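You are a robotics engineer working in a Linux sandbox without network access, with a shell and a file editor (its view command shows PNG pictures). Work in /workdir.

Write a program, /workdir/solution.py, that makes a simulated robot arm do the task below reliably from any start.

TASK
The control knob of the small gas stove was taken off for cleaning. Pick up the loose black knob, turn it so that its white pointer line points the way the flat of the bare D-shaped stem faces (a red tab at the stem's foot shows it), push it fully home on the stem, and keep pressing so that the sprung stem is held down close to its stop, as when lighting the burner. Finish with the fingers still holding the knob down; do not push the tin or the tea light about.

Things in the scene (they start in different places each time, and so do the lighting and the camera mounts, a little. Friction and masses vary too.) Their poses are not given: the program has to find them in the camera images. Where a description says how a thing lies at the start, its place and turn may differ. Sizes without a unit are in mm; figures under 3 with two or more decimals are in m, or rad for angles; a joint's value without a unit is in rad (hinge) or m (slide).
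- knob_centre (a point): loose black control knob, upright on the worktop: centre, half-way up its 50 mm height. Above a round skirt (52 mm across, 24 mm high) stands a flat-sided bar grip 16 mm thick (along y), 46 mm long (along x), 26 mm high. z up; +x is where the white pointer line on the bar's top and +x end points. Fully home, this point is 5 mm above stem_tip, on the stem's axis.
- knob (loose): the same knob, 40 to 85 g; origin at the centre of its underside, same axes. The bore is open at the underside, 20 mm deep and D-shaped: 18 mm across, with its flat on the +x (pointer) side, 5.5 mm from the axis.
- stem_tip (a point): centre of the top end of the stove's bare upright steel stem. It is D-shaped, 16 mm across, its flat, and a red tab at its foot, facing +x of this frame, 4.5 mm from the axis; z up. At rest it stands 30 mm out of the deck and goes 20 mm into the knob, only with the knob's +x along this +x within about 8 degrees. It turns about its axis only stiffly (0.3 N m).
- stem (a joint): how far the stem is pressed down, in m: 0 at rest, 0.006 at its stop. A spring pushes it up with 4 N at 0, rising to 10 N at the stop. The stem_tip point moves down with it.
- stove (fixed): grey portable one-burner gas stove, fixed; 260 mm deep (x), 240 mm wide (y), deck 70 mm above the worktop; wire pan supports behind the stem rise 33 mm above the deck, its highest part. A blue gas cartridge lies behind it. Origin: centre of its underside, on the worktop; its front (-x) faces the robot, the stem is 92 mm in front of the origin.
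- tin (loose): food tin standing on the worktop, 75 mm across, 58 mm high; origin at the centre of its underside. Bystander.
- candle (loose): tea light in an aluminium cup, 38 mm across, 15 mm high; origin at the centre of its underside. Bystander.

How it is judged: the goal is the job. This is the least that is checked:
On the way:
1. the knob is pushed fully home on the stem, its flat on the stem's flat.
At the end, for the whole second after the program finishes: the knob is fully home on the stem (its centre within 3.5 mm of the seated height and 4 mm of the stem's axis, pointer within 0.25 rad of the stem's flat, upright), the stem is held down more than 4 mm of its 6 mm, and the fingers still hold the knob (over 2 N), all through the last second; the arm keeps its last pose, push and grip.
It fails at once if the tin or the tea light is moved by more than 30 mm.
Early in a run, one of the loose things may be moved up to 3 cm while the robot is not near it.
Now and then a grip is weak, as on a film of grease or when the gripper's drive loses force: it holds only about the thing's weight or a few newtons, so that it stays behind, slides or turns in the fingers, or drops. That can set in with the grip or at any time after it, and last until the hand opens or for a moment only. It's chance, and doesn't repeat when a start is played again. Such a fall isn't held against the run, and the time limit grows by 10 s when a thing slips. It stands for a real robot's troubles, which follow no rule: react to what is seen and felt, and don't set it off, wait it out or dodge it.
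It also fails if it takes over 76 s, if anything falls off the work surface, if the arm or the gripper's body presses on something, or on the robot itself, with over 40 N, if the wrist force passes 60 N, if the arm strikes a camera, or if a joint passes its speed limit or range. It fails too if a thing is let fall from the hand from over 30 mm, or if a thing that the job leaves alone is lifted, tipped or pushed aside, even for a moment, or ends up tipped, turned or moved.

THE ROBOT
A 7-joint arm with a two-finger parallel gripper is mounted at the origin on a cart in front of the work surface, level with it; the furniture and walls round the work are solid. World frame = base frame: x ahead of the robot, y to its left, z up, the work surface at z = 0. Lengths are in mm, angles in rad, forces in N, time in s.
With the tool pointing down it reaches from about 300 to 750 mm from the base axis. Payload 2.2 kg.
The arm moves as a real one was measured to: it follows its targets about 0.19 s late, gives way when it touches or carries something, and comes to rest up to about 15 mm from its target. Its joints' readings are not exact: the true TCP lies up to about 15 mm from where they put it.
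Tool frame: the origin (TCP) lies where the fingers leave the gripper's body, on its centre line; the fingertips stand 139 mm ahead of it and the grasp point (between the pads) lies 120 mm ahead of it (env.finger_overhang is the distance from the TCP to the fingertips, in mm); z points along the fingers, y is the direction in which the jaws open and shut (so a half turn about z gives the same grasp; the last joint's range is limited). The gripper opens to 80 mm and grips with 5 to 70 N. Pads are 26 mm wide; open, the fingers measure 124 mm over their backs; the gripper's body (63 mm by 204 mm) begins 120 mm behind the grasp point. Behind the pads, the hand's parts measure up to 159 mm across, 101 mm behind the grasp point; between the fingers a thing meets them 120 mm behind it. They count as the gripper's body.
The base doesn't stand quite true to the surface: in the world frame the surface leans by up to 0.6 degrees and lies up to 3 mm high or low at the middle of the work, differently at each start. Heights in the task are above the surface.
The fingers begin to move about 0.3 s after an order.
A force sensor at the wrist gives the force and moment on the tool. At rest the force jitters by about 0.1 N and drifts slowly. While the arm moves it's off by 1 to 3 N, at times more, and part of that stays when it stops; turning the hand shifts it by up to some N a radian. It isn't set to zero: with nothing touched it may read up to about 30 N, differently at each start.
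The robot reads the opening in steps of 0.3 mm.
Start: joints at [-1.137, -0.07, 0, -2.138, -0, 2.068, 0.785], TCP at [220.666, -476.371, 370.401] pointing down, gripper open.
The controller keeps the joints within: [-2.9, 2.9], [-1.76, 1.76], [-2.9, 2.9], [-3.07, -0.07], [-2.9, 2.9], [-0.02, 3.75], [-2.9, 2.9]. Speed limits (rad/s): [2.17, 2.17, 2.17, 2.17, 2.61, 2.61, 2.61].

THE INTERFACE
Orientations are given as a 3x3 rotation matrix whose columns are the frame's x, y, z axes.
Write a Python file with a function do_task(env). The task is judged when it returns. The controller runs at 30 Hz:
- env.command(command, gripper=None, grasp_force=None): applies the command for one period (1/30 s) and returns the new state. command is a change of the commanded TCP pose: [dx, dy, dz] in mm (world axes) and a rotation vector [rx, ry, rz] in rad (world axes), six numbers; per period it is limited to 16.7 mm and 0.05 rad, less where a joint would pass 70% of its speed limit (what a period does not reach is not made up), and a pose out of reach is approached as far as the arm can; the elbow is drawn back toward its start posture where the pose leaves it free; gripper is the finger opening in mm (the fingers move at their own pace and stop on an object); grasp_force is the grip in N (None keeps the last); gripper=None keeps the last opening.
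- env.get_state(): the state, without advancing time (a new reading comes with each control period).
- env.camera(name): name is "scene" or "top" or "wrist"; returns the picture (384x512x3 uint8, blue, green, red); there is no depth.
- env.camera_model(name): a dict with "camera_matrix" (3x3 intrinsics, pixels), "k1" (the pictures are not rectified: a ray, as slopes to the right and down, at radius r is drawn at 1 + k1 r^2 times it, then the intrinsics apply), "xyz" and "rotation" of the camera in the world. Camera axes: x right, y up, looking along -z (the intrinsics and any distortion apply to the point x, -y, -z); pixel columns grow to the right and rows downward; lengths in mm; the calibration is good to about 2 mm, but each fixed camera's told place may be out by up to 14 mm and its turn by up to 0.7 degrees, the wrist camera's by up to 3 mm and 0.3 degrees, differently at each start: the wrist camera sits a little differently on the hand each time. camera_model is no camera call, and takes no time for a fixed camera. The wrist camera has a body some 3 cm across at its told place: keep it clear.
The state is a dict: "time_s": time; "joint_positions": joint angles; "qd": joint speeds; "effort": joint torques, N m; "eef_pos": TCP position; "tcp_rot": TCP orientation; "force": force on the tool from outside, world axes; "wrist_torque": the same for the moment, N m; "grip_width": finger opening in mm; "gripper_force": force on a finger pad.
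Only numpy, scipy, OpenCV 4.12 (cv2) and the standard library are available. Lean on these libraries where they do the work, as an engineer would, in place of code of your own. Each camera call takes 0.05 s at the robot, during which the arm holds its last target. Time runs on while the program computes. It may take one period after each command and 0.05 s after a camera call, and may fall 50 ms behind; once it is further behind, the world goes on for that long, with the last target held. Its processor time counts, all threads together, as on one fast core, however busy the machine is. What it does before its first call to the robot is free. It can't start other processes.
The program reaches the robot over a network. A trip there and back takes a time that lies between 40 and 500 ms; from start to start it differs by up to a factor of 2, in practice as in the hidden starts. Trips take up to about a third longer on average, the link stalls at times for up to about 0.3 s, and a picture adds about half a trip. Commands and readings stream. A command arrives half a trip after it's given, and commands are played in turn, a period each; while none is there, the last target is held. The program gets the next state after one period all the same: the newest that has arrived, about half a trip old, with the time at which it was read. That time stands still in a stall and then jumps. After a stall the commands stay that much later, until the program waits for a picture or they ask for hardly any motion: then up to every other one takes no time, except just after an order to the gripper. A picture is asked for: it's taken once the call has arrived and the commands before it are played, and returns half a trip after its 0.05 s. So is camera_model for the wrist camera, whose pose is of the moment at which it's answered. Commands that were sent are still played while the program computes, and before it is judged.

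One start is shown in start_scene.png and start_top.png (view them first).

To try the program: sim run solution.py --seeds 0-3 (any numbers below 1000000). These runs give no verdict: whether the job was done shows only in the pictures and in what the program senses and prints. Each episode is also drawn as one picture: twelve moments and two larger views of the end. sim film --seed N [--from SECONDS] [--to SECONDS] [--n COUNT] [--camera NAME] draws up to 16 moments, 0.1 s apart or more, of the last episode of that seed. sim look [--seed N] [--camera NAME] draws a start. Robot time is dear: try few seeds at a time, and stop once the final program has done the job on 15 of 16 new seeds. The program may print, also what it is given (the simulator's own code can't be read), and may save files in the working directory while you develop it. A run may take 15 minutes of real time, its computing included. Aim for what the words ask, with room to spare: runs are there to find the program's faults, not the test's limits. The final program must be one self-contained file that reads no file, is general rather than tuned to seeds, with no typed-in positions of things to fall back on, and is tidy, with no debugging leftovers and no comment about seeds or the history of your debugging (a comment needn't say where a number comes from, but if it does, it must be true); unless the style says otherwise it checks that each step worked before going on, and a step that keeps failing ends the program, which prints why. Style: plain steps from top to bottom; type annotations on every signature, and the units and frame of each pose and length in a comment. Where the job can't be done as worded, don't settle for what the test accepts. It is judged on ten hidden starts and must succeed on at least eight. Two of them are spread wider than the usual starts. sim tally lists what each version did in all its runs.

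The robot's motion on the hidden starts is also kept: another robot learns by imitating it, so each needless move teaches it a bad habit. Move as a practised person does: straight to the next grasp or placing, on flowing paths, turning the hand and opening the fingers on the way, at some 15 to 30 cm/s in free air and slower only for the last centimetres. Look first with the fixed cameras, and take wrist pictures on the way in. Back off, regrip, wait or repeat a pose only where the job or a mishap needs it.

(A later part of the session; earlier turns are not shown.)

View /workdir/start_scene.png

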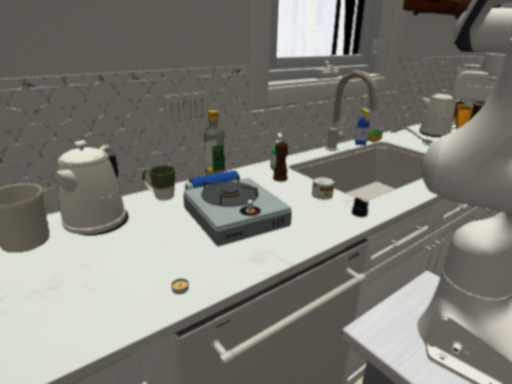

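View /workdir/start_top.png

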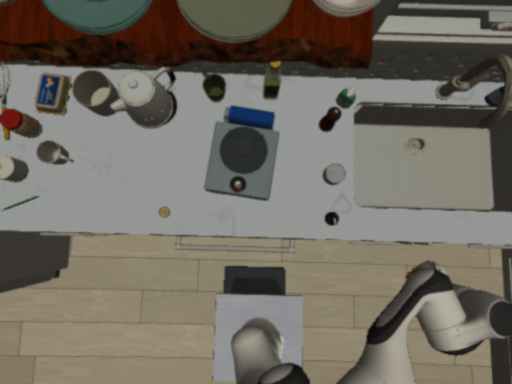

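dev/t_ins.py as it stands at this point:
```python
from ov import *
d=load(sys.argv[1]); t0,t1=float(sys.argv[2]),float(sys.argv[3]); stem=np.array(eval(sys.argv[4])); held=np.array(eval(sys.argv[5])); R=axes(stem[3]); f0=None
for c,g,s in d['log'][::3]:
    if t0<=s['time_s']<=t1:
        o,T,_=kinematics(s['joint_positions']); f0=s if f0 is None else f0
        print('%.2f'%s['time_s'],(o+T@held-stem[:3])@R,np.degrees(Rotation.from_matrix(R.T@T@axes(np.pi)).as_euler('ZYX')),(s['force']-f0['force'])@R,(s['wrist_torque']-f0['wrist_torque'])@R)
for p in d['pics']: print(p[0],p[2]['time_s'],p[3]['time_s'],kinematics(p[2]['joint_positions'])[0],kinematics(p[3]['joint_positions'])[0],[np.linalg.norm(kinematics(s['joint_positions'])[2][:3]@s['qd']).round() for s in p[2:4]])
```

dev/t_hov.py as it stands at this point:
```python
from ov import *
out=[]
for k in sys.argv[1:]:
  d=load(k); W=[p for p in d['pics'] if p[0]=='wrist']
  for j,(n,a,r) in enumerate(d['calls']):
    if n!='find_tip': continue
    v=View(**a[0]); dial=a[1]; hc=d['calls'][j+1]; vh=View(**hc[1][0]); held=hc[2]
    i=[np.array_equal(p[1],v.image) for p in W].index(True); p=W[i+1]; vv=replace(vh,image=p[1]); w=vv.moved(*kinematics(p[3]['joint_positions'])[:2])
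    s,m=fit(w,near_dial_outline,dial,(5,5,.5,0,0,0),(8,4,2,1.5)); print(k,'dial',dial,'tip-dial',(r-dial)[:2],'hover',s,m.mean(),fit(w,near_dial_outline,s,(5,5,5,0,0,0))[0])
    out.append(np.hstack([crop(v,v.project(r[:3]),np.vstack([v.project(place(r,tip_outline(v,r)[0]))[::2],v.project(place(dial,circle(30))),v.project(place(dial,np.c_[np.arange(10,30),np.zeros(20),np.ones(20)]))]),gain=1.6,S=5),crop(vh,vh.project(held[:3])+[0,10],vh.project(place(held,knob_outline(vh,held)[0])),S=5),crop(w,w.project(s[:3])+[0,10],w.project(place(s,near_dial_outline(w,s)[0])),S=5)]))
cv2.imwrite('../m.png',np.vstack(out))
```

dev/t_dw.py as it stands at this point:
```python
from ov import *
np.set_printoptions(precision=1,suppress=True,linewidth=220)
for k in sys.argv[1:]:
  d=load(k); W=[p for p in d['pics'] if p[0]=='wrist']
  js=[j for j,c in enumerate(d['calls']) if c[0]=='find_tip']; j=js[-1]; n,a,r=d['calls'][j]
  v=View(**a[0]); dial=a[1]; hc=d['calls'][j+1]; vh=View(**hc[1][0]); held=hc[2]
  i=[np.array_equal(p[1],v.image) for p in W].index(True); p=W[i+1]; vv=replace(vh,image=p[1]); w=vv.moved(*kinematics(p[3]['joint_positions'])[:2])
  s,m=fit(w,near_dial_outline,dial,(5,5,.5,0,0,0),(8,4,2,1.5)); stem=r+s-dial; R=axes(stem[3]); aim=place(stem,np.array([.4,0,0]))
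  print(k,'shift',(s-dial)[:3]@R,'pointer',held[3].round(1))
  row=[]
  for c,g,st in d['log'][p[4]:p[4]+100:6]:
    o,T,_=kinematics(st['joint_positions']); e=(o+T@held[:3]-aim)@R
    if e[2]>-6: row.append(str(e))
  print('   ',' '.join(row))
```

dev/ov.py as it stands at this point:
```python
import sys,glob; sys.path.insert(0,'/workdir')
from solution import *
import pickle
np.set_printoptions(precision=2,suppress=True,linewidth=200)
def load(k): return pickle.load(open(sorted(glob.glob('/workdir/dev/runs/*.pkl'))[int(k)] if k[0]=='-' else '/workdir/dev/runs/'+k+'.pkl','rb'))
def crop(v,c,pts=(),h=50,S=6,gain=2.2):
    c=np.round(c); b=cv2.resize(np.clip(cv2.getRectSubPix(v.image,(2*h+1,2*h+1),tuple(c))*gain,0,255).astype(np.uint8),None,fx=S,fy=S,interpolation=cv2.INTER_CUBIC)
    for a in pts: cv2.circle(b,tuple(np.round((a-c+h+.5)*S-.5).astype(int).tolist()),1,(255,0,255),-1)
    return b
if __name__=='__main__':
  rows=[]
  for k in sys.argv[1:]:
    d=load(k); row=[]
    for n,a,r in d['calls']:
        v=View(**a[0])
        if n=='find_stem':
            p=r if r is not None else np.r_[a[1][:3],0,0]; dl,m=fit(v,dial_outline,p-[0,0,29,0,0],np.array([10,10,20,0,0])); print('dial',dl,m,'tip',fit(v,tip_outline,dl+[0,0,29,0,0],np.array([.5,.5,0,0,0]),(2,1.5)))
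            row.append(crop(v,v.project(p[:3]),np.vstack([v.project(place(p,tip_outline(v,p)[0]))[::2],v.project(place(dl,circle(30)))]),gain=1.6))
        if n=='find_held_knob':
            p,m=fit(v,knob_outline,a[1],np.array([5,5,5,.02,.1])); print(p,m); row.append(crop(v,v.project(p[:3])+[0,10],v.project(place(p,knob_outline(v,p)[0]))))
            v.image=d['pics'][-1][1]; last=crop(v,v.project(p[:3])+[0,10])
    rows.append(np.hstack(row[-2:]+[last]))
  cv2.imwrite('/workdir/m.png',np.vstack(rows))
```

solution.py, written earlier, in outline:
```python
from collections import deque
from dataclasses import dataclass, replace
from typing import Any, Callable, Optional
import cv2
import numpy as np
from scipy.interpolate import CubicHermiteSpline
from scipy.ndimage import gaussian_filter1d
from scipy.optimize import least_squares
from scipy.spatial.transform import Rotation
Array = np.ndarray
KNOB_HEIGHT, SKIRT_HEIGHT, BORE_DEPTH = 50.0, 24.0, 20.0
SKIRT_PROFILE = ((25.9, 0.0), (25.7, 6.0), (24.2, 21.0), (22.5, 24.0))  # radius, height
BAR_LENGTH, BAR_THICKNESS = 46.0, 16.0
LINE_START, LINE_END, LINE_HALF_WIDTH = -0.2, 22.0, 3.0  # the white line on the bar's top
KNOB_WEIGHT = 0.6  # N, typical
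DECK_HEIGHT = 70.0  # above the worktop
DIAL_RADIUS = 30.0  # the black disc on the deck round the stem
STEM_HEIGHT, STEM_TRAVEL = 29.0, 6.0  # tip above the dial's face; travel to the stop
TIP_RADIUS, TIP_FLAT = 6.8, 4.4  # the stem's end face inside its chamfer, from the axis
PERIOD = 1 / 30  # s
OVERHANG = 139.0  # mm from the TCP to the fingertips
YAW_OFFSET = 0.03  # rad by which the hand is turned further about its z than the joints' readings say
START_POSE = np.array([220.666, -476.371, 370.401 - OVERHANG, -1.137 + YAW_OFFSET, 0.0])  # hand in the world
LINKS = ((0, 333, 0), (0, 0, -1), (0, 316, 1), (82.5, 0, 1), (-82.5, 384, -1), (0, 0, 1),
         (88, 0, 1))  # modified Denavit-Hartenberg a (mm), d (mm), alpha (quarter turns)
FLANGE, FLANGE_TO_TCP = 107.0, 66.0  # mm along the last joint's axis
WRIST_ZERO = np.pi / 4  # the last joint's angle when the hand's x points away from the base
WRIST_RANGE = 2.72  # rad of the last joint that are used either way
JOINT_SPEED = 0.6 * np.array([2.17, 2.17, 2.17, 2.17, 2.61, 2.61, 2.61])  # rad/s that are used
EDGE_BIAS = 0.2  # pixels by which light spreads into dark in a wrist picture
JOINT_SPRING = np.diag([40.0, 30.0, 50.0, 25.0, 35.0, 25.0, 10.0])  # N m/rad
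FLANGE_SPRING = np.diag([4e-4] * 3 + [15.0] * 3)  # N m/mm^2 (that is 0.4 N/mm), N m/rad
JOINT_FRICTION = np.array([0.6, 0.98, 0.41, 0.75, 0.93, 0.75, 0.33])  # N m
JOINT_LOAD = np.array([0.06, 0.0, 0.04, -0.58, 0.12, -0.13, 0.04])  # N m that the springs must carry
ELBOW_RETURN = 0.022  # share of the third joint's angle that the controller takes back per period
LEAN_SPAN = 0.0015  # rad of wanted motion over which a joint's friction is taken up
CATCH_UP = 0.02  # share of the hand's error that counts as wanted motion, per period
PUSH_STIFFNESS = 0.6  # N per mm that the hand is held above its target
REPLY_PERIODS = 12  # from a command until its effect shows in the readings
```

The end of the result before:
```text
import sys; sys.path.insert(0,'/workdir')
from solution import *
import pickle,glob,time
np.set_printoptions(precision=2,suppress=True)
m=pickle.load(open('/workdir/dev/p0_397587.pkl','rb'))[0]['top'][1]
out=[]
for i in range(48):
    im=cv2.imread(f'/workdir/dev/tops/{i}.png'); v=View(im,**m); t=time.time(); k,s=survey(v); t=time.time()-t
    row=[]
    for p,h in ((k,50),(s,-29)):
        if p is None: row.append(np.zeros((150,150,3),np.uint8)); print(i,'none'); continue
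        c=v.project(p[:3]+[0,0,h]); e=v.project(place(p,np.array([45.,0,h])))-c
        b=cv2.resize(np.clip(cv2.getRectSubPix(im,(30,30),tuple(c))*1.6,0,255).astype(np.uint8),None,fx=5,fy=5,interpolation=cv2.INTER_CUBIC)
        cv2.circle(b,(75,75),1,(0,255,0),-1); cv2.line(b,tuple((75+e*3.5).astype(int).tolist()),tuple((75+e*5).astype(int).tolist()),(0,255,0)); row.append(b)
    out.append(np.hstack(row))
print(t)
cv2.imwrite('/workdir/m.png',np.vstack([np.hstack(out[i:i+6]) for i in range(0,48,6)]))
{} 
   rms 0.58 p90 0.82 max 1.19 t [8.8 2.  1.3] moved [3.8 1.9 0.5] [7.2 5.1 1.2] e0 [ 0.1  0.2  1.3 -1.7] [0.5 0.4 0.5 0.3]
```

```bash
cd /workdir && cat > dev/t_cg.py <<'E'
import sys; sys.path.insert(0,'/workdir')
from solution import *
import pickle
np.set_printoptions(precision=2,suppress=True)
m=pickle.load(open('/workdir/dev/p0_397587.pkl','rb'))[0]['top'][1]
class A: pass
rng=np.random.default_rng(0)
for i in range(48):
    im=cv2.imread(f'/workdir/dev/tops/{i}.png'); k,s=survey(View(im,**m)); a=A(); a.pose=START_POSE.copy()
    y,p=choose_grasp(a,k,s); a.pose=np.r_[k[:3]+axes(y)@KNOB_LOOK,y,0]; flips=0
    for _ in range(50):
        k2=k.copy(); k2[3]+=rng.normal(0,.1); flips+=abs(choose_grasp(a,k2,s)[0]-y)>1.5
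    print(i,k[:2].round(),s[:2].round(),'in %.2f carry %.2f askew %.2f'%(y-START_POSE[3],fitting_yaw(s,p)-y,wrap(k[3]-y-p)),p>0,flips)
E
python3 dev/t_cg.py; ls dev/tops | wc -l; ls dev/*.sh; grep -rn "tops" dev/*.py | head -3
```

```text
0 [ 617. -183.] [571. 129.] in 1.46 carry -0.19 askew 0.00 True 0
1 [ 467. -105.] [548.  51.] in 1.11 carry 3.11 askew 0.00 False 0
2 [ 680. -255.] [574. 160.] in 1.02 carry 0.03 askew 0.00 True 0
3 [584. 447.] [513.  33.] in 2.68 carry -2.07 askew 0.00 True 0
4 [ 491. -261.] [513.  57.] in 1.98 carry -0.88 askew 0.00 True 0
5 [ 638. -228.] [577. 143.] in 0.58 carry -0.11 askew 0.00 True 0
6 [ 539. -246.] [583. -18.] in 2.94 carry -1.41 askew 0.00 True 0
7 [587. 324.] [539.  88.] in 0.23 carry 0.56 askew 0.00 True 0
8 [ 596. -261.] [528. 183.] in 1.54 carry 0.26 askew 0.00 True 0
9 [ 593. -120.] [562.  59.] in 3.38 carry -1.97 askew -0.00 True 0
10 [ 578. -234.] [499. 111.] in 0.93 carry 3.27 askew 0.00 False 0
11 [419. 264.] [536.  57.] in 2.33 carry 1.27 askew -0.00 False 0
12 [ 530. -120.] [580.  85.] in 1.81 carry 2.07 askew 0.00 False 0
13 [ 617. -231.] [559.  42.] in -0.03 carry 3.70 askew 0.00 False 0
14 [ 632. -129.] [496.  65.] in 2.59 carry -1.22 askew 0.00 True 0
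15 [ 647. -240.] [545. 158.] in 0.93 carry -0.04 askew 0.00 True 0
16 [ 476. -282.] [499.  83.] in -1.16 carry 2.37 askew 0.00 True 0
17 [443. 363.] [548.  10.] in 1.46 carry 2.48 askew 0.00 False 0
18 [593. 297.] [467.  97.] in 3.64 carry -2.21 askew 0.00 True 0
19 [ 476. -192.] [508. 158.] in 0.58 carry 0.10 askew 0.00 True 0
20 [ 656. -225.] [516.  36.] in 0.23 carry 0.72 askew 0.00 True 0
21 [449. 318.] [559. 195.] in -0.03 carry 1.09 askew 0.00 True 1
22 [ 500. -234.] [513. 117.] in 1.54 carry -0.44 askew 0.00 True 0
23 [524. 495.] [473. 224.] in 1.11 carry 3.10 askew 0.00 False 0
24 [ 455. -237.] [571. -53.] in 1.28 carry -0.17 askew 0.00 True 0
25 [ 614. -216.] [542.  33.] in 0.67 carry -0.19 askew -0.00 True 0
26 [599. 306.] [493.  74.] in 2.15 carry -0.64 askew 0.00 True 0
27 [ 446. -135.] [577.  33.] in 1.02 carry 3.56 askew 0.00 False 0
28 [ 635. -207.] [476.  71.] in -0.11 carry 3.89 askew 0.00 False 0
29 [455. 468.] [539. 123.] in 0.58 carry 3.15 askew 0.00 False 0
30 [ 419. -285.] [528.  62.] in -1.25 carry 2.67 askew 0.00 True 0
31 [503. 447.] [548. -76.] in 1.63 carry 2.73 askew 0.00 False 0
32 [ 617. -231.] [531. 117.] in 1.63 carry -0.37 askew 0.00 True 0
33 [563. 309.] [510.  28.] in 3.46 carry -2.30 askew 0.00 True 0
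34 [ 650. -147.] [519. 132.] in 0.93 carry 0.18 askew 0.00 True 0
35 [ 413. -270.] [490. 181.] in 0.41 carry 3.51 askew 0.00 False 0
36 [449. 408.] [464. -44.] in 2.07 carry 2.36 askew 0.00 False 0
37 [ 569. -117.] [444.  59.] in 2.68 carry -1.82 askew 0.00 True 0
38 [ 452. -285.] [536. -76.] in -1.39 carry 3.01 askew -0.38 True 9
39 [ 626. -177.] [545. 117.] in 0.50 carry 3.81 askew 0.00 False 0
40 [ 635. -312.] [580. 238.] in 1.11 carry 3.09 askew 0.00 False 0
41 [539. 330.] [508.  36.] in 3.64 carry -2.03 askew 0.00 True 0
42 [ 470. -234.] [534.  85.] in 0.76 carry 3.13 askew 0.00 False 0
43 [ 488. -210.] [580. 106.] in 3.38 carry -2.02 askew -0.00 True 0
44 [428. 414.] [487. 137.] in 2.68 carry 1.41 askew 0.00 False 0
45 [ 512. -168.] [508.  71.] in 3.29 carry -2.01 askew 0.00 True 0
46 [ 455. -246.] [496.  62.] in 2.33 carry -0.73 askew 0.00 True 0
47 [ 527. -153.] [464. 163.] in 0.93 carry 3.80 askew 0.00 False 0
48
dev/t_cg.py:9:    im=cv2.imread(f'/workdir/dev/tops/{i}.png'); k,s=survey(View(im,**m)); a=A(); a.pose=START_POSE.copy()
dev/t_top.py:8:    im=cv2.imread(f'/workdir/dev/tops/{i}.png'); v=View(im,**m); t=time.time(); k,s=survey(v); t=time.time()-t
ls: cannot access 'dev/*.sh': No such file or directory
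```

```bash
cd /workdir && cat > dev/fault.py <<'E'

# ---- fault injection (development only)
_once={'n':0}
def _wrap(name,maker): globals()[name]=maker(globals()[name])
def _hijack(arm,plan):
    real=arm.env.command; n=[0]
    def cmd(c,gripper=None,grasp_force=None):
        n[0]+=1
        if n[0] in plan: gripper,grasp_force=plan[n[0]]; print('inject',plan[n[0]],arm.state['time_s'],arm.hand()[0])
        return real(c,gripper=gripper,grasp_force=grasp_force)
    arm.env.command=cmd
def _first(action):
    def maker(f):
        def g(arm,*a):
            if not _once['n']: _once['n']=1; return action(f,arm,*a)
            return f(arm,*a)
        return g
    return maker
if FAULT[0]=='drop':
    def act(f,arm,*a): _hijack(arm,{FAULT[1]:(24.,45.),FAULT[1]+7:(0.,45.)}); return f(arm,*a)
    _wrap(FAULT[2],_first(act))
if FAULT[0]=='weak':
    def act(f,arm,*a): _hijack(arm,{FAULT[1]:(0.,5.)}); return f(arm,*a)
    _wrap('press_on',_first(act))
if FAULT[0]=='unsound':
    def act(f,arm,*a): r=f(arm,*a); return r[0],r[1],None
    _wrap('carry_to_stem',_first(act))
if FAULT[0]=='moved':
    def act(f,arm,k,s): k=k.copy(); k[:3]=place(k,np.array([4.,24.,0])); return f(arm,k,s)
    _wrap('grasp_knob',_first(act))
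E
mk(){ (cat solution.py dev/rec.py; echo "FAULT=$2"; cat dev/fault.py) > $1; }
mk fa.py "('drop',32,'carry_to_stem')"; mk fb.py "('weak',20)"; mk fc.py "('unsound',)"; mk fd.py "('moved',)"; cat solution.py dev/rec.py > dbg.py
sim run fa.py --seeds 23; sim run fb.py --seeds 25; sim run fc.py --seeds 26; sim run fd.py --seeds 27; sim run dbg.py --seeds 38
```

```text
seed 23: ran (23.33 s, 0.36 s of it while the program computed)
  peaks (forces smoothed over 0.04 s; joint_speed as a share of its limit): {'wrist_N': 1.81, 'joint_speed': 0.56}
  printed:
    5.42 approach_knob [506.37 443.68  10.7   -0.04   0.  ] rough [491.   453.     0.     0.09   0.  ]
    8.08 grasp_knob [ -1.66   0.2  -28.53   0.    -0.01] touch 0.0
    inject (24.0, 45.0) 9.1 [507.34 439.71 116.57]
    inject (0.0, 45.0) 9.3333 [508.96 424.81 152.36]
    Mishap: the knob slipped out of the fingers.
    Stopped: the knob is nowhere to be seen standing upright.
    END 21.62 dev/runs/9215295232.pkl cpu [0.04 0.05 0.16] 0.0
seed 23 drawn, picture: /workdir/pics/film_31_23.png
1 run
seed 25: ran (20.27 s)
  peaks (forces smoothed over 0.04 s; joint_speed as a share of its limit): {'wrist_N': 19.26, 'joint_speed': 0.3}
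  printed:
    3.52 approach_knob [ 606.2  -250.15    9.14    2.69    0.  ] rough [ 584.   -246.      0.      2.71    0.  ]
    6.21 grasp_knob [ -1.6    2.38 -28.83   3.14   0.  ] touch 0.0
    9.40 carry_to_stem [528.55   5.63 109.35   2.47   0.  ] [ -1.38   2.36 -27.79   3.14  -0.01]
    11.56 hover_over_stem [528.94   5.08 107.6    2.47   0.  ] shift [ 0.39 -0.55 -1.75] err [-0.02  0.23 -9.01]
    inject (0.0, 5.0) 12.1917 [528.6    2.29 143.33]
    14.95 press_on True mouth [  0.1    0.5  -30.52] push 19.3 grip 10.3 w 15.6 q7 1.50 entry [0.27 0.56]
    The grip gave way on the stem; gripping again.
    17.18 regrip_on_stem [  0.     2.36 -30.     3.14   0.  ]
    18.35 press_on True mouth [  0.14   0.34 -26.44] push 16.4 grip 45.0 w 13.9 q7 1.49 entry [0.42 0.74]
    Done: the knob is home on the stem and held down.
    END 18.35 dev/runs/9215320044.pkl cpu [0.03 0.03 0.04] 0.0
seed 25 drawn, picture: /workdir/pics/film_32_25.png
1 run
seed 26: ran (35.89 s)
  peaks (forces smoothed over 0.04 s; joint_speed as a share of its limit): {'wrist_N': 17.58, 'joint_speed': 0.42}
  printed:
    4.65 approach_knob [617.57 300.31   5.95   4.26   0.  ] rough [575.   297.     0.     4.19   0.  ]
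    7.14 grasp_knob [ -1.14   0.93 -28.76   3.14  -0.01] touch 0.0
    9.74 carry_to_stem [486.34  52.3  107.27  -2.67   0.  ] [ -1.14   0.85 -28.51   3.14  -0.01]
    13.54 set_down None
    Mishap: the knob shifted too far in the fingers and was set down.
    16.51 search_for_knob [622.68 296.09   7.86   3.58   0.  ]
    17.99 approach_knob [621.21 297.2    6.05   3.58   0.  ] rough [622.68 296.09   7.86   3.58   0.  ]
    20.13 grasp_knob [ -1.33   1.18 -29.41   3.14   0.01] touch 0.0
    22.81 carry_to_stem [486.32  52.25 107.17  -2.68   0.  ] [ -1.27   1.22 -29.25   3.14   0.01]
    24.59 hover_over_stem [486.7   52.16 106.56  -2.68   0.  ] shift [ 0.39 -0.08 -0.61] err [-0.27  0.31 -7.76]
    26.52 press_on False mouth [-0.78  0.24 -7.8 ] push 7.9 grip 45.0 w 13.9 q7 0.46 entry [-0.45  0.11]
    The knob did not go home on the stem; lifting it to look again.
    29.20 carry_to_stem [486.57  49.76 105.87  -2.69   0.  ] [ -1.33   1.36 -29.54   3.14   0.01]
    31.22 hover_over_stem [486.42  52.06 105.84  -2.69   0.  ] shift [-0.14  2.3  -0.04] err [-1.06  1.76 -7.13]
    34.21 press_on True mouth [  0.29   0.68 -26.74] push 17.5 grip 45.0 w 13.9 q7 0.48 entry [0.01 0.91]
    Done: the knob is home on the stem and held down.
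    END 34.21 dev/runs/9215352393.pkl cpu [0.03 0.03 0.04] 0.0
seed 26 drawn, picture: /workdir/pics/film_33_26.png
1 run
seed 27: ran (22.32 s)
  peaks (forces smoothed over 0.04 s; joint_speed as a share of its limit): {'wrist_N': 19.94, 'joint_speed': 0.57}
  printed:
    4.73 approach_knob [ 440.63 -204.49    4.13    0.15    0.  ] rough [ 428. -177.    0.    0.    0.]
    Mishap: the fingers came down on something.
    7.77 search_for_knob [ 439.78 -204.83    4.92    0.15    0.  ]
    9.41 approach_knob [ 439.49 -203.86    4.32    0.16    0.  ] rough [ 439.78 -204.83    4.92    0.15    0.  ]
    11.65 grasp_knob [ -2.61  -1.32 -26.29   3.15  -0.04] touch 0.0
    15.39 carry_to_stem [556.71  -1.63 107.24  -2.72   0.  ] [ -2.79  -1.28 -26.34   3.15  -0.04]
    17.38 hover_over_stem [556.6   -0.71 107.37  -2.72   0.  ] shift [-0.12  0.91  0.13] err [-1.03  1.74 -7.51]
    20.52 press_on True mouth [ -0.58   0.13 -24.76] push 15.8 grip 45.0 w 13.9 q7 0.38 entry [-0.28 -0.37]
    Done: the knob is home on the stem and held down.
    END 20.52 dev/runs/9215371781.pkl cpu [0.02 0.03 0.03] 0.0
seed 27 drawn, picture: /workdir/pics/film_34_27.png
1 run
seed 38: ran (16.59 s)
  peaks (forces smoothed over 0.04 s; joint_speed as a share of its limit): {'wrist_N': 17.93, 'joint_speed': 0.57}
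  printed:
    4.46 approach_knob [ 486.74 -310.87   10.06    0.28    0.  ] rough [ 461.   -276.      0.      0.17    0.  ]
    6.61 grasp_knob [ -0.99   0.43 -27.14   3.15  -0.03] touch 0.0
    10.26 carry_to_stem [539.38 -86.36 108.59  -2.59   0.  ] [ -0.99   0.48 -26.15   3.15  -0.04]
    12.08 hover_over_stem [538.85 -85.5  108.62  -2.59   0.  ] shift [-0.53  0.86  0.02] err [-1.15  0.51 -7.71]
    14.94 press_on True mouth [ -0.64   0.14 -24.5 ] push 18.0 grip 45.0 w 13.9 q7 0.07 entry [-0.57  0.04]
    Done: the knob is home on the stem and held down.
    END 14.94 dev/runs/9215388020.pkl cpu [0.02 0.03 0.03] 0.0
seed 38 drawn, picture: /workdir/pics/film_35_38.png
1 run
```

View /workdir/pics/film_31_23.png

View /workdir/pics/film_33_26.png

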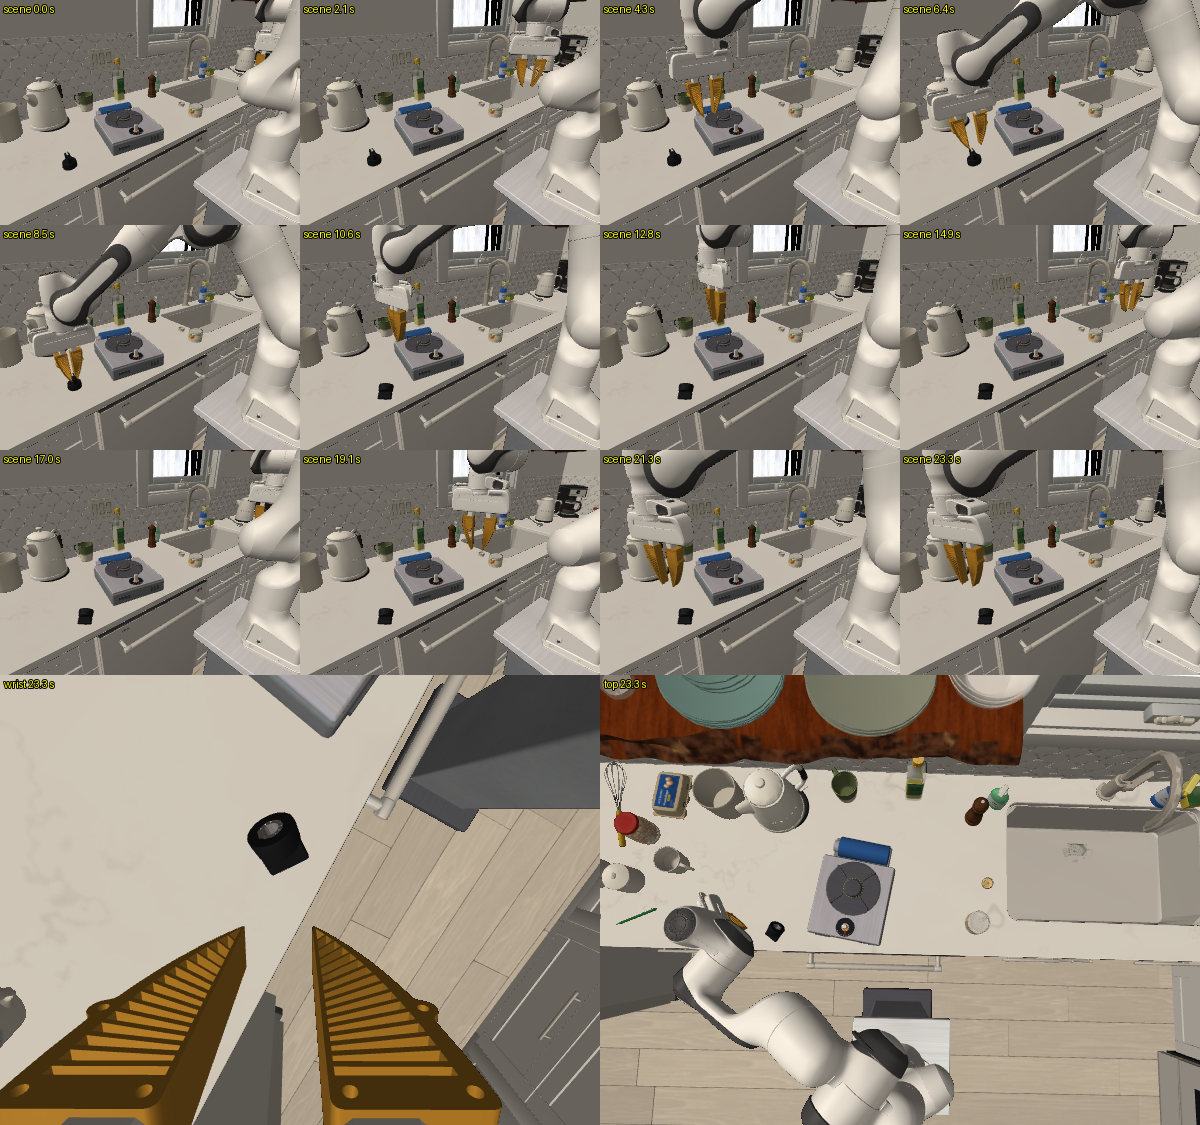

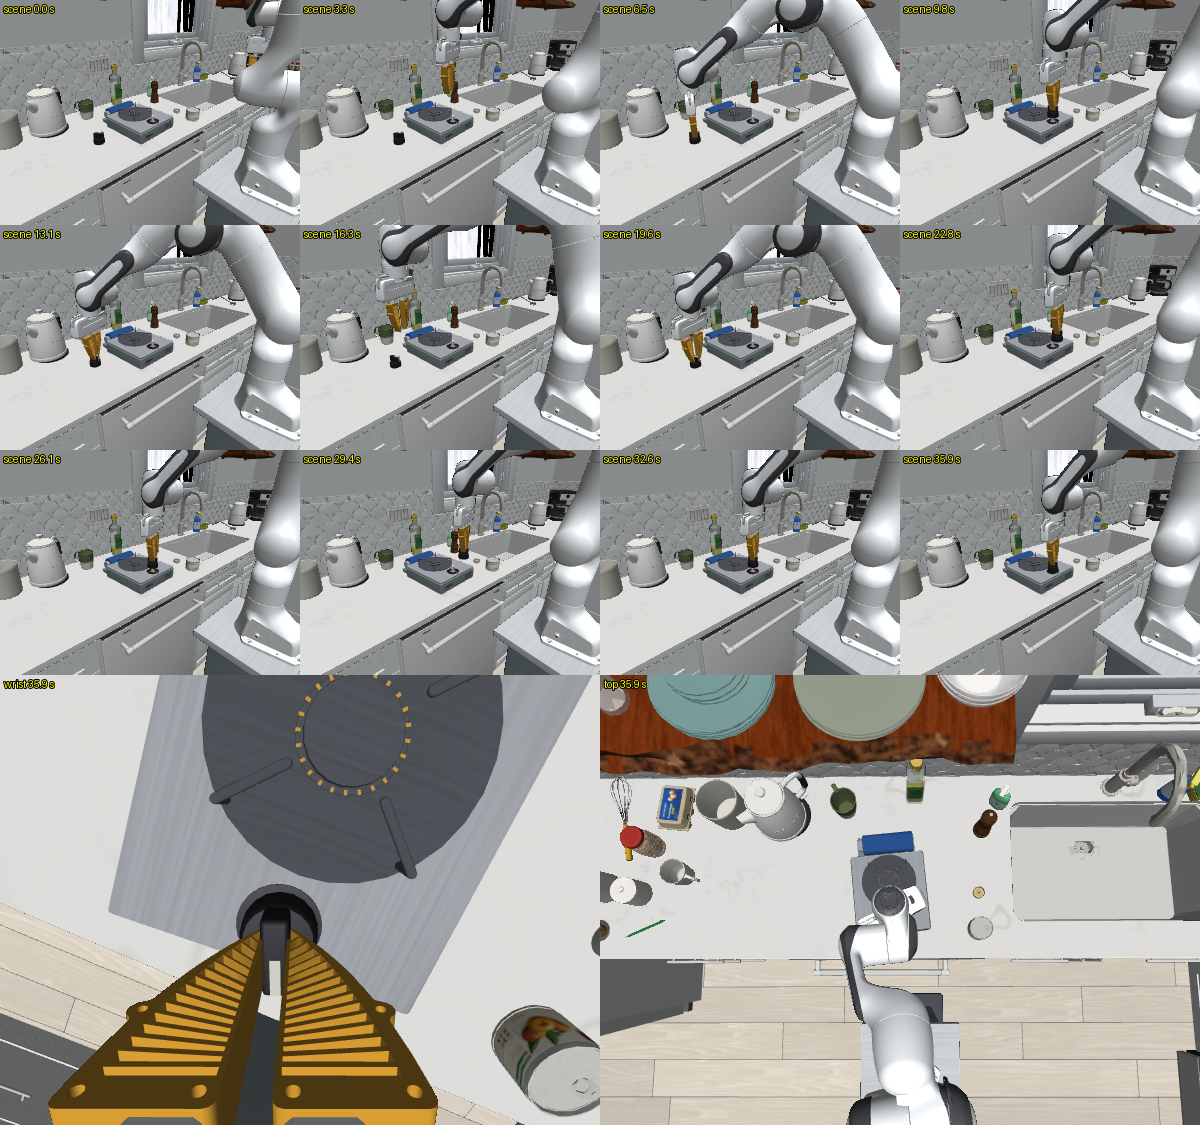

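```bash
cd /workdir/dev && python3 t_ins.py 9215352393 24.5 27.2 "[486.7,52.16,106.56,-2.68,0]" "[-1.27,1.22,-29.25]" | head -30;  python3 t_ins.py 9215352393 31.2 34 "[486.42,52.06,105.84,-2.69,0]" "[-1.33,1.36,-29.54]" | head -28; python3 t_hov.py 9215352393; python3 t_dw.py 9215320044 9215352393 9215371781 9215388020
```

View /workdir/m.png

```text
24.63 [-0.12  0.4   7.78] [ 0.14 -0.54 -0.03] [0. 0. 0.] [0. 0. 0.]
24.74 [-0.1   0.45  7.78] [ 0.14 -0.54 -0.03] [ 0.22 -0.03 -0.02] [ 0.01 -0.   -0.01]
24.84 [-0.08  0.45  7.76] [ 0.14 -0.54 -0.03] [ 0.11  0.04 -0.01] [ 0.01 -0.   -0.  ]
24.94 [-0.16  0.43  7.79] [ 0.14 -0.53 -0.03] [0.16 0.13 0.04] [-0.   -0.01 -0.  ]
25.03 [-0.34  0.42  7.83] [ 0.14 -0.5  -0.03] [0.08 0.12 0.08] [-0.01  0.   -0.01]
25.13 [-0.54  0.38  7.39] [ 0.15 -0.44 -0.03] [-0.09 -0.19 -0.11] [-0.    0.01 -0.01]
25.23 [-0.5   0.3   6.17] [ 0.15 -0.4  -0.02] [ 0.53 -0.64 -0.1 ] [-0.01  0.   -0.02]
25.33 [-0.27  0.19  4.01] [ 0.16 -0.39 -0.03] [ 0.15 -0.08  0.07] [-0.01 -0.01 -0.01]
25.44 [-0.1   0.16  1.61] [ 0.15 -0.4  -0.03] [ 0.44 -0.26 -0.14] [-0.   -0.01 -0.01]
25.52 [-0.06  0.13 -0.2 ] [ 0.16 -0.41 -0.03] [ 0.4   0.18 -0.21] [-0.   -0.02 -0.01]
25.63 [-0.08  0.11 -2.47] [ 0.16 -0.42 -0.03] [-0.41 -0.16 -0.21] [-0.01  0.01  0.  ]
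25.71 [-0.18  0.19 -3.83] [ 0.16 -0.41 -0.03] [ 0.48 -0.2   2.99] [-0.12 -0.27 -0.  ]
25.82 [-0.31  0.25 -3.96] [ 0.16 -0.39 -0.02] [ 1.   -0.37  3.64] [-0.14 -0.41 -0.  ]
25.82 [-0.31  0.25 -3.96] [ 0.16 -0.39 -0.02] [ 1.   -0.37  3.64] [-0.14 -0.41 -0.  ]
26.03 [-0.29  0.24 -4.7 ] [ 0.16 -0.3  -0.01] [ 1.27 -0.48  4.28] [-0.14 -0.43  0.  ]
26.13 [-0.32  0.24 -5.15] [ 0.16 -0.25  0.  ] [ 1.16 -0.47  4.78] [-0.16 -0.46 -0.01]
26.23 [-0.31  0.24 -5.39] [ 0.16 -0.23  0.01] [ 1.51 -0.64  5.16] [-0.16 -0.52 -0.01]
26.34 [-0.34  0.25 -6.13] [ 0.16 -0.18  0.02] [ 1.8  -0.51  5.75] [-0.19 -0.57 -0.01]
26.42 [-0.36  0.24 -6.86] [ 0.17 -0.15  0.03] [ 1.63 -0.57  6.55] [-0.2  -0.65 -0.  ]
26.52 [-0.38  0.24 -7.8 ] [ 0.17 -0.12  0.03] [ 1.98 -0.6   8.02] [-0.22 -0.74 -0.01]
26.62 [-0.43  0.25 -8.65] [ 0.17 -0.09  0.04] [ 1.68 -0.64  8.02] [-0.26 -0.82 -0.01]
26.73 [-0.44  0.27 -9.52] [ 0.18 -0.06  0.05] [ 2.48 -0.98  8.97] [-0.28 -0.91  0.  ]
26.82 [ -0.56   0.3  -10.1 ] [ 0.18 -0.02  0.06] [ 3.02 -0.96 11.24] [-0.36 -1.19  0.  ]
26.93 [ -0.51   0.34 -10.14] [ 0.17 -0.02  0.06] [ 2.89 -0.84 11.54] [-0.37 -1.11  0.  ]
27.03 [ -0.5    0.33 -10.12] [ 0.17 -0.02  0.06] [ 2.71 -1.   10.98] [-0.38 -1.08  0.  ]
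27.12 [-0.46  0.36 -9.34] [ 0.17 -0.01  0.06] [ 2.14 -0.76  7.93] [-0.24 -0.79  0.  ]
top 0.0833 0.3583 [ 220.89 -476.83  232.32] [ 220.91 -476.82  232.34] [np.float64(1.0), np.float64(1.0)]
wrist 4.3583 4.65 [554.94 262.75  99.52] [557.4  263.95  98.35] [np.float64(37.0), np.float64(6.0)]
wrist 6.825 7.1417 [618.14 299.92  35.76] [618.69 300.    35.84] [np.float64(2.0), np.float64(1.0)]
wrist 9.4583 9.7417 [443.28  94.67 162.51] [441.56  92.91 162.34] [np.float64(28.0), np.float64(3.0)]
31.24 [-0.16  2.05  7.12] [-0.19 -0.57 -0.04] [0. 0. 0.] [0. 0. 0.]
31.34 [-0.18  2.04  7.11] [-0.19 -0.57 -0.04] [ 0.24 -0.01  0.08] [ 0.01 -0.01  0.01]
31.43 [-0.19  2.05  7.13] [-0.19 -0.57 -0.04] [0.14 0.17 0.05] [0.01 0.01 0.  ]
31.52 [-0.17  2.04  7.12] [-0.2  -0.57 -0.04] [0.03 0.13 0.09] [0.01 0.01 0.  ]
31.64 [-0.04  1.92  7.1 ] [-0.24 -0.58 -0.04] [ 0.13  0.33 -0.02] [0.01 0.   0.01]
31.75 [0.24 1.55 6.96] [-0.25 -0.56 -0.04] [0.32 0.28 0.2 ] [ 0.01 -0.01  0.01]
31.85 [0.41 1.28 6.34] [-0.24 -0.54 -0.03] [-0.11  0.2   0.32] [0.01 0.01 0.01]
31.94 [0.66 1.11 5.67] [-0.24 -0.52 -0.02] [-0.32  0.05 -0.  ] [-0.    0.    0.01]
32.03 [0.92 1.   5.02] [-0.24 -0.5  -0.02] [-0.33 -0.13  0.11] [-0.   -0.    0.01]
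32.15 [1.11 0.92 4.17] [-0.24 -0.49 -0.01] [ 0.05  0.07 -0.05] [ 0.01 -0.    0.01]
32.23 [1.13 0.91 3.63] [-0.24 -0.48 -0.01] [-0.07 -0.26 -0.3 ] [ 0.   -0.01  0.  ]
32.34 [1.12 0.95 2.81] [-0.24 -0.49 -0.01] [-0.18 -0.11 -0.02] [0.01 0.   0.  ]
32.45 [0.99 0.95 1.81] [-0.24 -0.47 -0.01] [ 0.21 -0.04 -0.1 ] [ 0.   -0.01 -0.01]
32.53 [0.98 0.98 0.63] [-0.25 -0.45 -0.  ] [ 0.35 -0.28 -0.  ] [ 0.02 -0.01 -0.01]
32.65 [ 1.01  0.91 -1.5 ] [-0.25 -0.44 -0.01] [ 0.13 -0.21  0.31] [-0.   -0.   -0.01]
32.73 [ 1.06  0.91 -3.03] [-0.26 -0.45 -0.01] [ 0.18 -0.35 -0.01] [ 0.01 -0.01 -0.  ]
32.83 [ 1.11  0.87 -5.31] [-0.26 -0.45 -0.01] [0.04 0.11 0.14] [ 0.01 -0.   -0.01]
32.93 [ 1.16  0.86 -7.37] [-0.27 -0.46 -0.02] [ 0.32  0.31 -0.67] [ 0.   -0.   -0.01]
33.03 [ 1.13  0.82 -9.38] [-0.27 -0.46 -0.02] [-0.18  0.77  0.56] [ 0.01 -0.01 -0.01]
33.15 [  1.14   0.82 -11.7 ] [-0.28 -0.45 -0.02] [-0.02  0.23 -0.06] [ 0.01 -0.01 -0.  ]
33.25 [  1.13   0.81 -13.8 ] [-0.29 -0.44 -0.02] [0.01 0.4  0.3 ] [0.   0.   0.01]
33.34 [  1.03   0.82 -16.21] [-0.29 -0.41 -0.01] [-0.04  0.29  0.16] [-0.02  0.    0.01]
33.45 [  1.09   0.77 -20.08] [-0.3  -0.39 -0.01] [-0.27  0.09 -0.2 ] [-0.01 -0.01 -0.  ]
33.54 [  1.02   0.8  -22.03] [-0.31 -0.39 -0.01] [ 1.31 -0.57  5.29] [-0.11 -0.39  0.01]
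33.64 [  1.13   0.75 -22.25] [-0.31 -0.4  -0.02] [ 0.38 -0.11  5.68] [-0.04 -0.25  0.01]
33.73 [  1.19   0.73 -22.93] [-0.32 -0.4  -0.02] [ 0.39 -0.09  6.69] [ 0.03 -0.09 -0.  ]
33.85 [  1.27   0.68 -25.03] [-0.32 -0.43 -0.03] [0.28 0.52 8.62] [0.08 0.   0.  ]
33.94 [  1.25   0.68 -26.75] [-0.32 -0.47 -0.05] [ 1.44 -0.03 19.41] [-0.21 -0.67  0.01]
9215352393 dial [486.58  51.92  78.27  -2.67   0.  ] tip-dial [-0.24  0.39] hover [486.04  55.96  78.26  -2.67   0.  ] 0.525 [486.14  56.15  78.51  -2.67   0.  ]
9215352393 dial [486.62  51.81  78.17  -2.68   0.  ] tip-dial [-0.3   0.43] hover [487.07  51.77  77.74  -2.68   0.  ] 1.0 [486.82  51.69  76.22  -2.68   0.  ]
9215352393 dial [486.9   49.32  76.87  -2.69   0.  ] tip-dial [-0.34  0.45] hover [486.81  51.6   76.84  -2.69   0.  ] 1.0 [486.78  51.59  76.67  -2.69   0.  ]
9215320044 shift [-0.8  0.  -1.2] pointer 3.1
    [-0.4  0.3  8.5] [-0.4  0.3  8.5] [-0.5  0.4  8.5] [-0.4  0.3  7.4] [0.2 0.7 3.3] [ 0.4  0.8 -0.2] [ 0.3  0.8 -3.9]
9215352393 shift [-0.9 -2.1 -0. ] pointer 3.1
    [-0.5  2.   7.1] [-0.6  2.   7.1] [-0.4  1.9  7.1] [0.  1.2 6.3] [0.6 1.  5. ] [0.8 0.9 3.6] [0.6 0.9 1.8] [ 0.6  0.9 -1.5] [ 0.7  0.8 -5.3]
9215371781 shift [-0.4 -1.   0.1] pointer 3.1
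    [-0.5  2.1  7.5] [-0.6  2.   7.5] [-0.9  1.4  7.5] [-1.1  0.1  6.6] [-1.  -0.1  6.2] [-0.3 -0.4  4. ] [-0.3 -0.4  3.2] [-0.4 -0.4  2. ] [-0.2 -0.3 -1.4] [-0.1 -0.2 -5.7]
9215388020 shift [ 0.1 -0.8  0. ] pointer 3.1
    [-1.2  0.9  7.7] [-1.3  0.8  7.7] [-1.3  0.7  7.6] [-1.1  0.3  6.5] [-0.7 -0.   5.1] [-0.7 -0.1  3.2] [-0.7 -0.1 -0.1] [-0.6 -0.2 -4.1]
```

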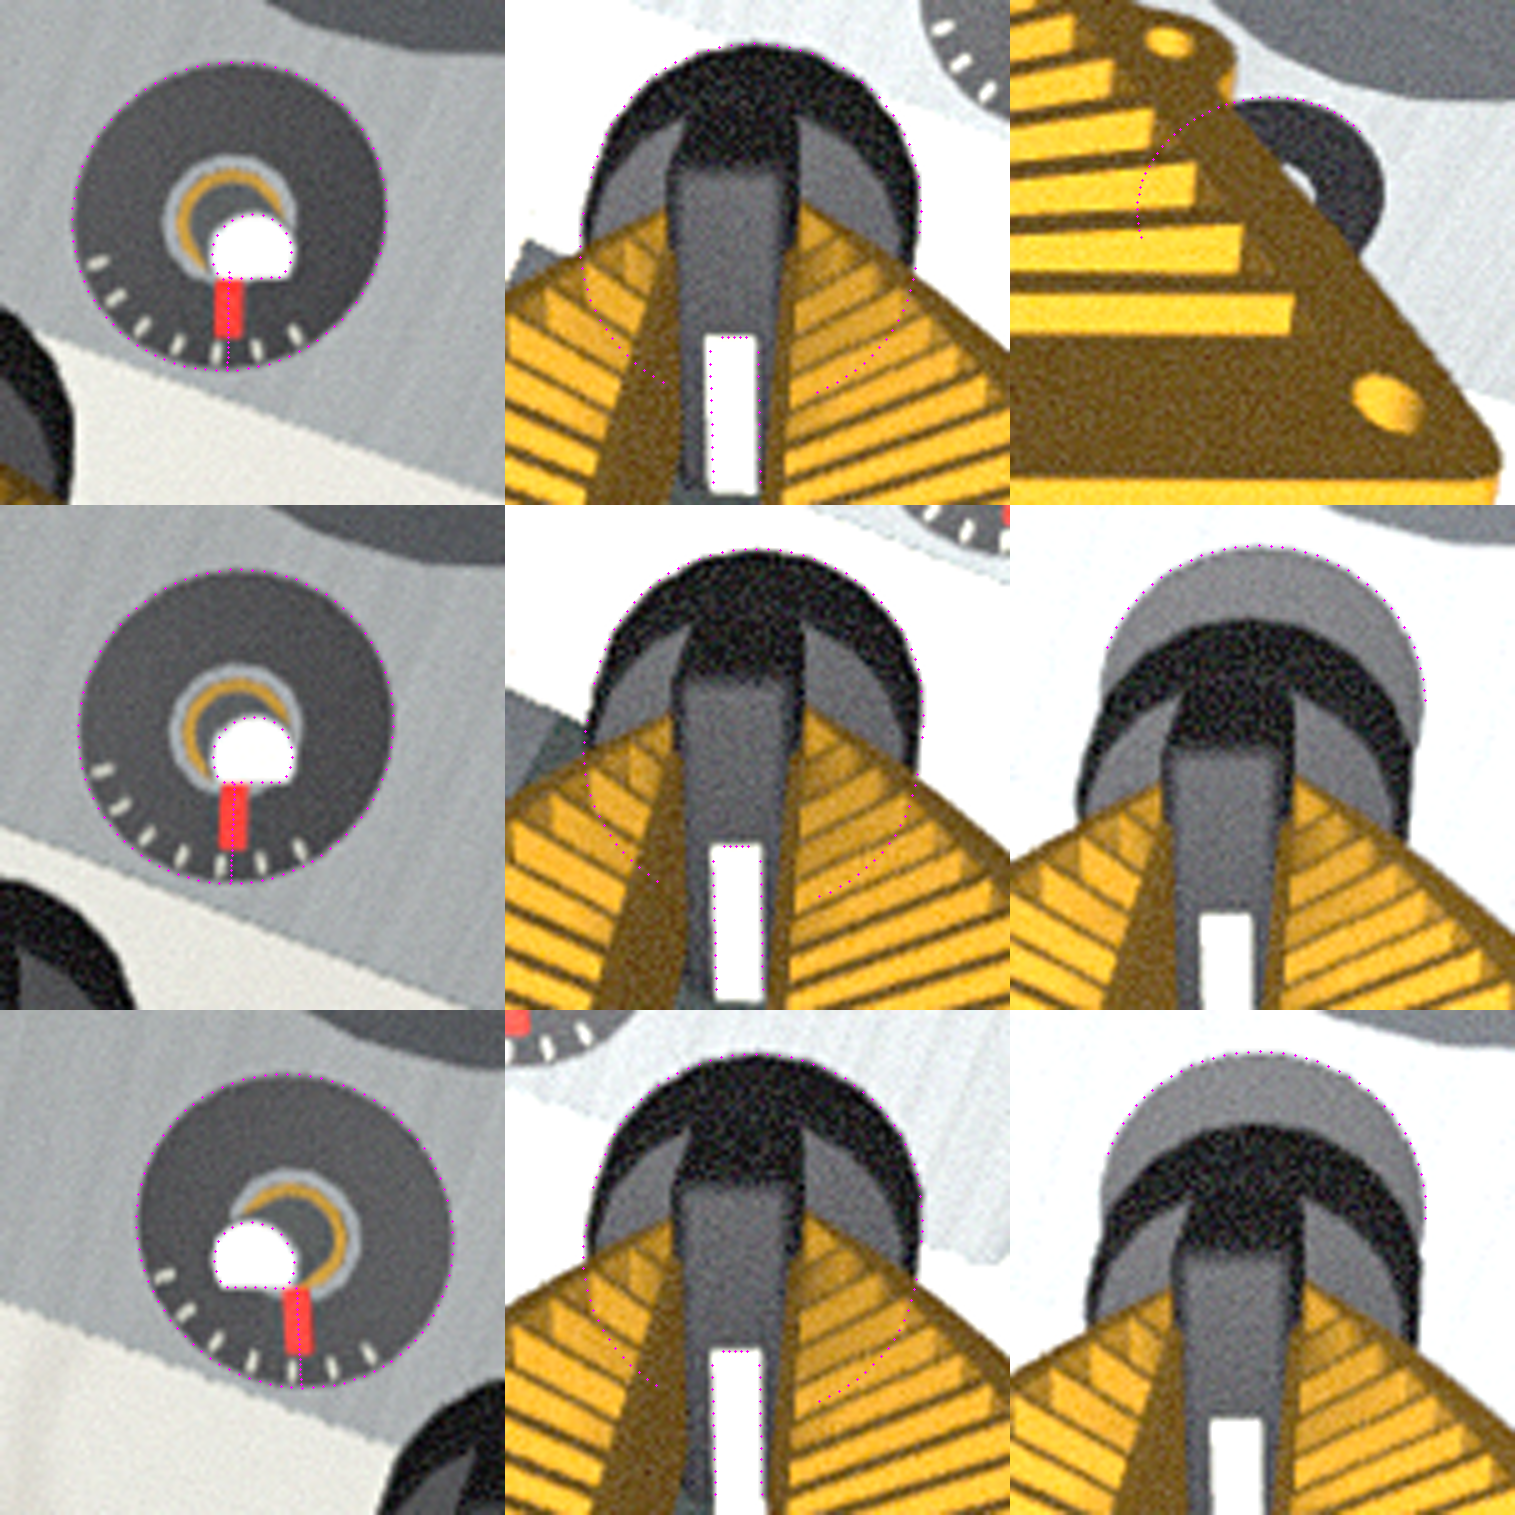

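```bash
cd /workdir/dev && cat > t_bias.py <<'E'
from ov import *
np.set_printoptions(precision=1,suppress=True,linewidth=220)
for k in sys.argv[1:]:
  d=load(k); W=[p for p in d['pics'] if p[0]=='wrist']
  for j,(n,a,r) in enumerate(d['calls']):
    if n!='find_tip': continue
    try:
      v=View(**a[0]); dial=a[1]; hc=d['calls'][j+1]; vh=View(**hc[1][0]); held=hc[2]
      i=[np.array_equal(p[1],v.image) for p in W].index(True); p=W[i+1]; vv=replace(vh,image=p[1]); w=vv.moved(*kinematics(p[3]['joint_positions'])[:2])
      s,m=fit(w,near_dial_outline,dial,(5,5,.5,0,0,0),(8,4,2,1.5)); stem=r+s-dial; R=axes(stem[3])
      if m.mean()<.8: continue
    except Exception as e: continue
    L=d['log'][p[4]:(W[i+2][4] if i+2<len(W) else None)]
    E=np.array([(kinematics(st['joint_positions'])[0]+kinematics(st['joint_positions'])[1]@held[:3]-stem[:3])@R for c,g,st in L]); F=np.array([st['force']@R for c,g,st in L]); F-=F[:8].mean(0)
    n=np.argmin(E[:,2]); E,F=E[:n+1],F[:n+1]
    c=np.argmax(F[:,2]>3); ins=(E[:,2]<-4)&(E[:,2]>-16); e=np.argmax(E[:,2]<-2.5)
    print(k,'ptr %.0f'%(held[3]/np.pi),'entry',E[e,:2],'contact %.1f'%E[c,2],'min %.1f'%E[:,2].min(),'F in',F[ins].mean(0),'max',F[ins].max(0),'min',F[ins].min(0),'pos in',E[ins][-1,:2],'held',held[:3],'%.3f'%held[4], 'MISS' if E[:,2].min()>-18 else '')
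E
python3 t_bias.py $(ls -t runs | head -23 | sed s/.pkl//) 2>/dev/null
```

```text
9215388020 ptr 1 entry [-0.2 -0.1] contact -18.5 min -24.5 F in [-0.1 -0.2  0.1] max [0.3 0.3 0.8] min [-0.6 -0.7 -0.3] pos in [-0.2 -0.2] held [ -1.    0.5 -26.2] -0.042 
9215371781 ptr 1 entry [ 0.2 -0.2] contact -18.7 min -24.8 F in [ 0.3 -0.3 -0.2] max [0.6 0.2 0.3] min [-0.2 -0.7 -0.6] pos in [0.4 0.1] held [ -2.8  -1.3 -26.3] -0.038 
9215352393 ptr 1 entry [0.  0.1] contact -4.0 min -10.3 F in [ 1.6 -0.6  6.6] max [ 2.9 -0.2 11.7] min [ 0.4 -1.1  3. ] pos in [-0.4  0.3] held [ -1.3   1.2 -29.3] 0.008 MISS
9215352393 ptr 1 entry [1.1 0.9] contact -21.1 min -26.7 F in [-0.1  0.1 -0. ] max [0.4 0.7 0.5] min [-0.5 -0.5 -0.7] pos in [1.1 0.8] held [ -1.3   1.4 -29.5] 0.009 
9215320044 ptr 1 entry [0.8 0.8] contact -18.0 min -31.1 F in [-0.2  0.  -0.1] max [0.2 0.6 0.5] min [-0.7 -0.4 -0.6] pos in [0.6 0.8] held [ -1.4   2.4 -27.8] -0.005 
9215105709 ptr 1 entry [ 0.6 -0.4] contact -19.4 min -25.1 F in [ 0.  -0.1 -0.1] max [0.6 0.4 0.5] min [-0.4 -0.6 -0.7] pos in [ 0.6 -0.6] held [ -0.2   0.4 -24.7] -0.010 
9215104656 ptr 1 entry [0.2 0.6] contact -20.3 min -26.1 F in [-0.1  0.2 -0.2] max [0.5 0.5 0.4] min [-0.6 -0.2 -0.9] pos in [0.3 0.7] held [ -2.2  -0.3 -29. ] -0.012 
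9215094978 ptr 0 entry [ 0.6 -0.3] contact -21.5 min -27.6 F in [-0.2 -0.1 -0. ] max [0.2 0.3 0.4] min [-1.  -0.6 -0.5] pos in [ 0.1 -0.1] held [ -1.    0.3 -25.8] -0.011 
9215093183 ptr -0 entry [0.5 0.3] contact -18.9 min -24.8 F in [ 0.   0.1 -0.2] max [0.4 0.4 0.4] min [-0.3 -0.1 -0.6] pos in [0.4 0.2] held [ -0.4   1.  -27.6] -0.006 
9215093110 ptr 1 entry [ 0.8 -0.2] contact -20.2 min -26.0 F in [ 0.1 -0.2 -0. ] max [0.5 0.5 0.3] min [-0.2 -1.  -0.6] pos in [ 0.7 -0.1] held [ -0.4   2.2 -28.3] 0.014 
9215092549 ptr 1 entry [-0.2  1. ] contact -20.2 min -25.8 F in [ 0.2  0.2 -0.1] max [0.6 0.8 0.4] min [-0.3 -0.1 -0.7] pos in [-0.   0.6] held [  1.1   0.6 -33.9] 0.032 
9214946163 ptr 1 entry [0.5 0.4] contact -19.8 min -25.8 F in [-0.1 -0.3 -0.2] max [0.4 0.3 0.1] min [-0.7 -0.7 -0.6] pos in [0.5 0.1] held [ -0.4   3.3 -28.4] 0.004 
9214946014 ptr 1 entry [ 0.5 -0.2] contact -19.8 min -25.5 F in [-0.2 -0.1  0.1] max [0.4 0.4 0.8] min [-0.7 -0.7 -0.4] pos in [ 0.5 -0.3] held [  2.1   1.4 -28.6] 0.005 
9214940038 ptr -0 entry [0.4 0.2] contact -18.4 min -31.1 F in [ 0.  -0.   0.3] max [0.4 0.5 0.9] min [-0.5 -0.4 -0. ] pos in [0.3 0.2] held [ -3.3   0.8 -25.7] 0.028 
9214939897 ptr 0 entry [ 1.  -1.8] contact 0.4 min -9.1 F in [1.4 0.9 8. ] max [ 2.5  1.5 12.3] min [0.1 0.3 5. ] pos in [-0.2 -2.3] held [  0.5  -1.  -29.4] -0.012 MISS
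9214939897 ptr 0 entry [ 1.7 -0.5] contact -20.1 min -26.1 F in [-0.4  0.2 -0.1] max [-0.   0.6  0.4] min [-0.7 -0.6 -0.4] pos in [ 1.4 -0.7] held [  0.5  -1.  -29.4] -0.011 
9214934649 ptr -0 entry [ 1.2 -0.4] contact -20.0 min -26.3 F in [0.2 0.2 0.1] max [0.8 0.8 0.5] min [-0.4 -0.2 -0.6] pos in [ 0.7 -0.2] held [  0.2  -0.9 -27.5] 0.010 
9214932458 ptr 1 entry [ 1.4 -0.1] contact -19.1 min -25.3 F in [-0.2  0.1 -0. ] max [0.2 0.5 0.3] min [-0.7 -0.3 -0.4] pos in [ 1.5 -0.2] held [ -1.1  -0.5 -27.4] -0.029 
9214596169 ptr 0 entry [-0.7  0.5] contact -18.7 min -25.1 F in [ 0.1 -0.1 -0.1] max [0.6 0.2 0.4] min [-0.3 -0.5 -0.7] pos in [-0.3  0.4] held [ -0.3   2.4 -27.1] 0.004 
9214586584 ptr 1 entry [-0. -1.] contact -18.4 min -24.6 F in [0.2 0.4 0.2] max [0.8 1.1 0.5] min [-0.2 -0.4 -0.1] pos in [-0.1 -0.6] held [ -2.2  -0.6 -22.1] -0.047 
9214580863 ptr 1 entry [-0.8 -1. ] contact -1.8 min -8.1 F in [2.  1.2 8.1] max [ 2.9  2.1 12.2] min [1.8 0.9 6.1] pos in [-1.  -1.1] held [ -0.3   0.2 -24.9] -0.020 MISS
9214580863 ptr 1 entry [ 1.3 -0.3] contact -19.4 min -26.2 F in [-0.2 -0.1 -0.1] max [0.2 0.4 0.5] min [-0.7 -0.9 -0.6] pos in [ 1.8 -0.3] held [ -0.4   0.3 -24.5] -0.025 
9214573212 ptr 1 entry [-0.   1.1] contact -20.7 min -26.7 F in [ 0.4 -0.2 -0.1] max [0.8 0.2 0.4] min [-0.  -0.6 -0.5] pos in [0.1 0.6] held [ -0.8   1.6 -23.5] -0.006 
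9214572903 ptr 1 entry [ 0.2 -0.3] contact -18.2 min -24.4 F in [-0.1  0.1 -0.1] max [0.4 1.  0.4] min [-0.7 -0.5 -0.8] pos in [-0.1 -0.2] held [ -4.6  -0.2 -20.6] -0.047 
9214571317 ptr 1 entry [0.2 0.7] contact -18.6 min -24.8 F in [-0.   0.3 -0.1] max [0.3 0.6 0.4] min [-0.6 -0.3 -0.7] pos in [0.1 0.9] held [ -2.2   1.1 -26.2] -0.021
```

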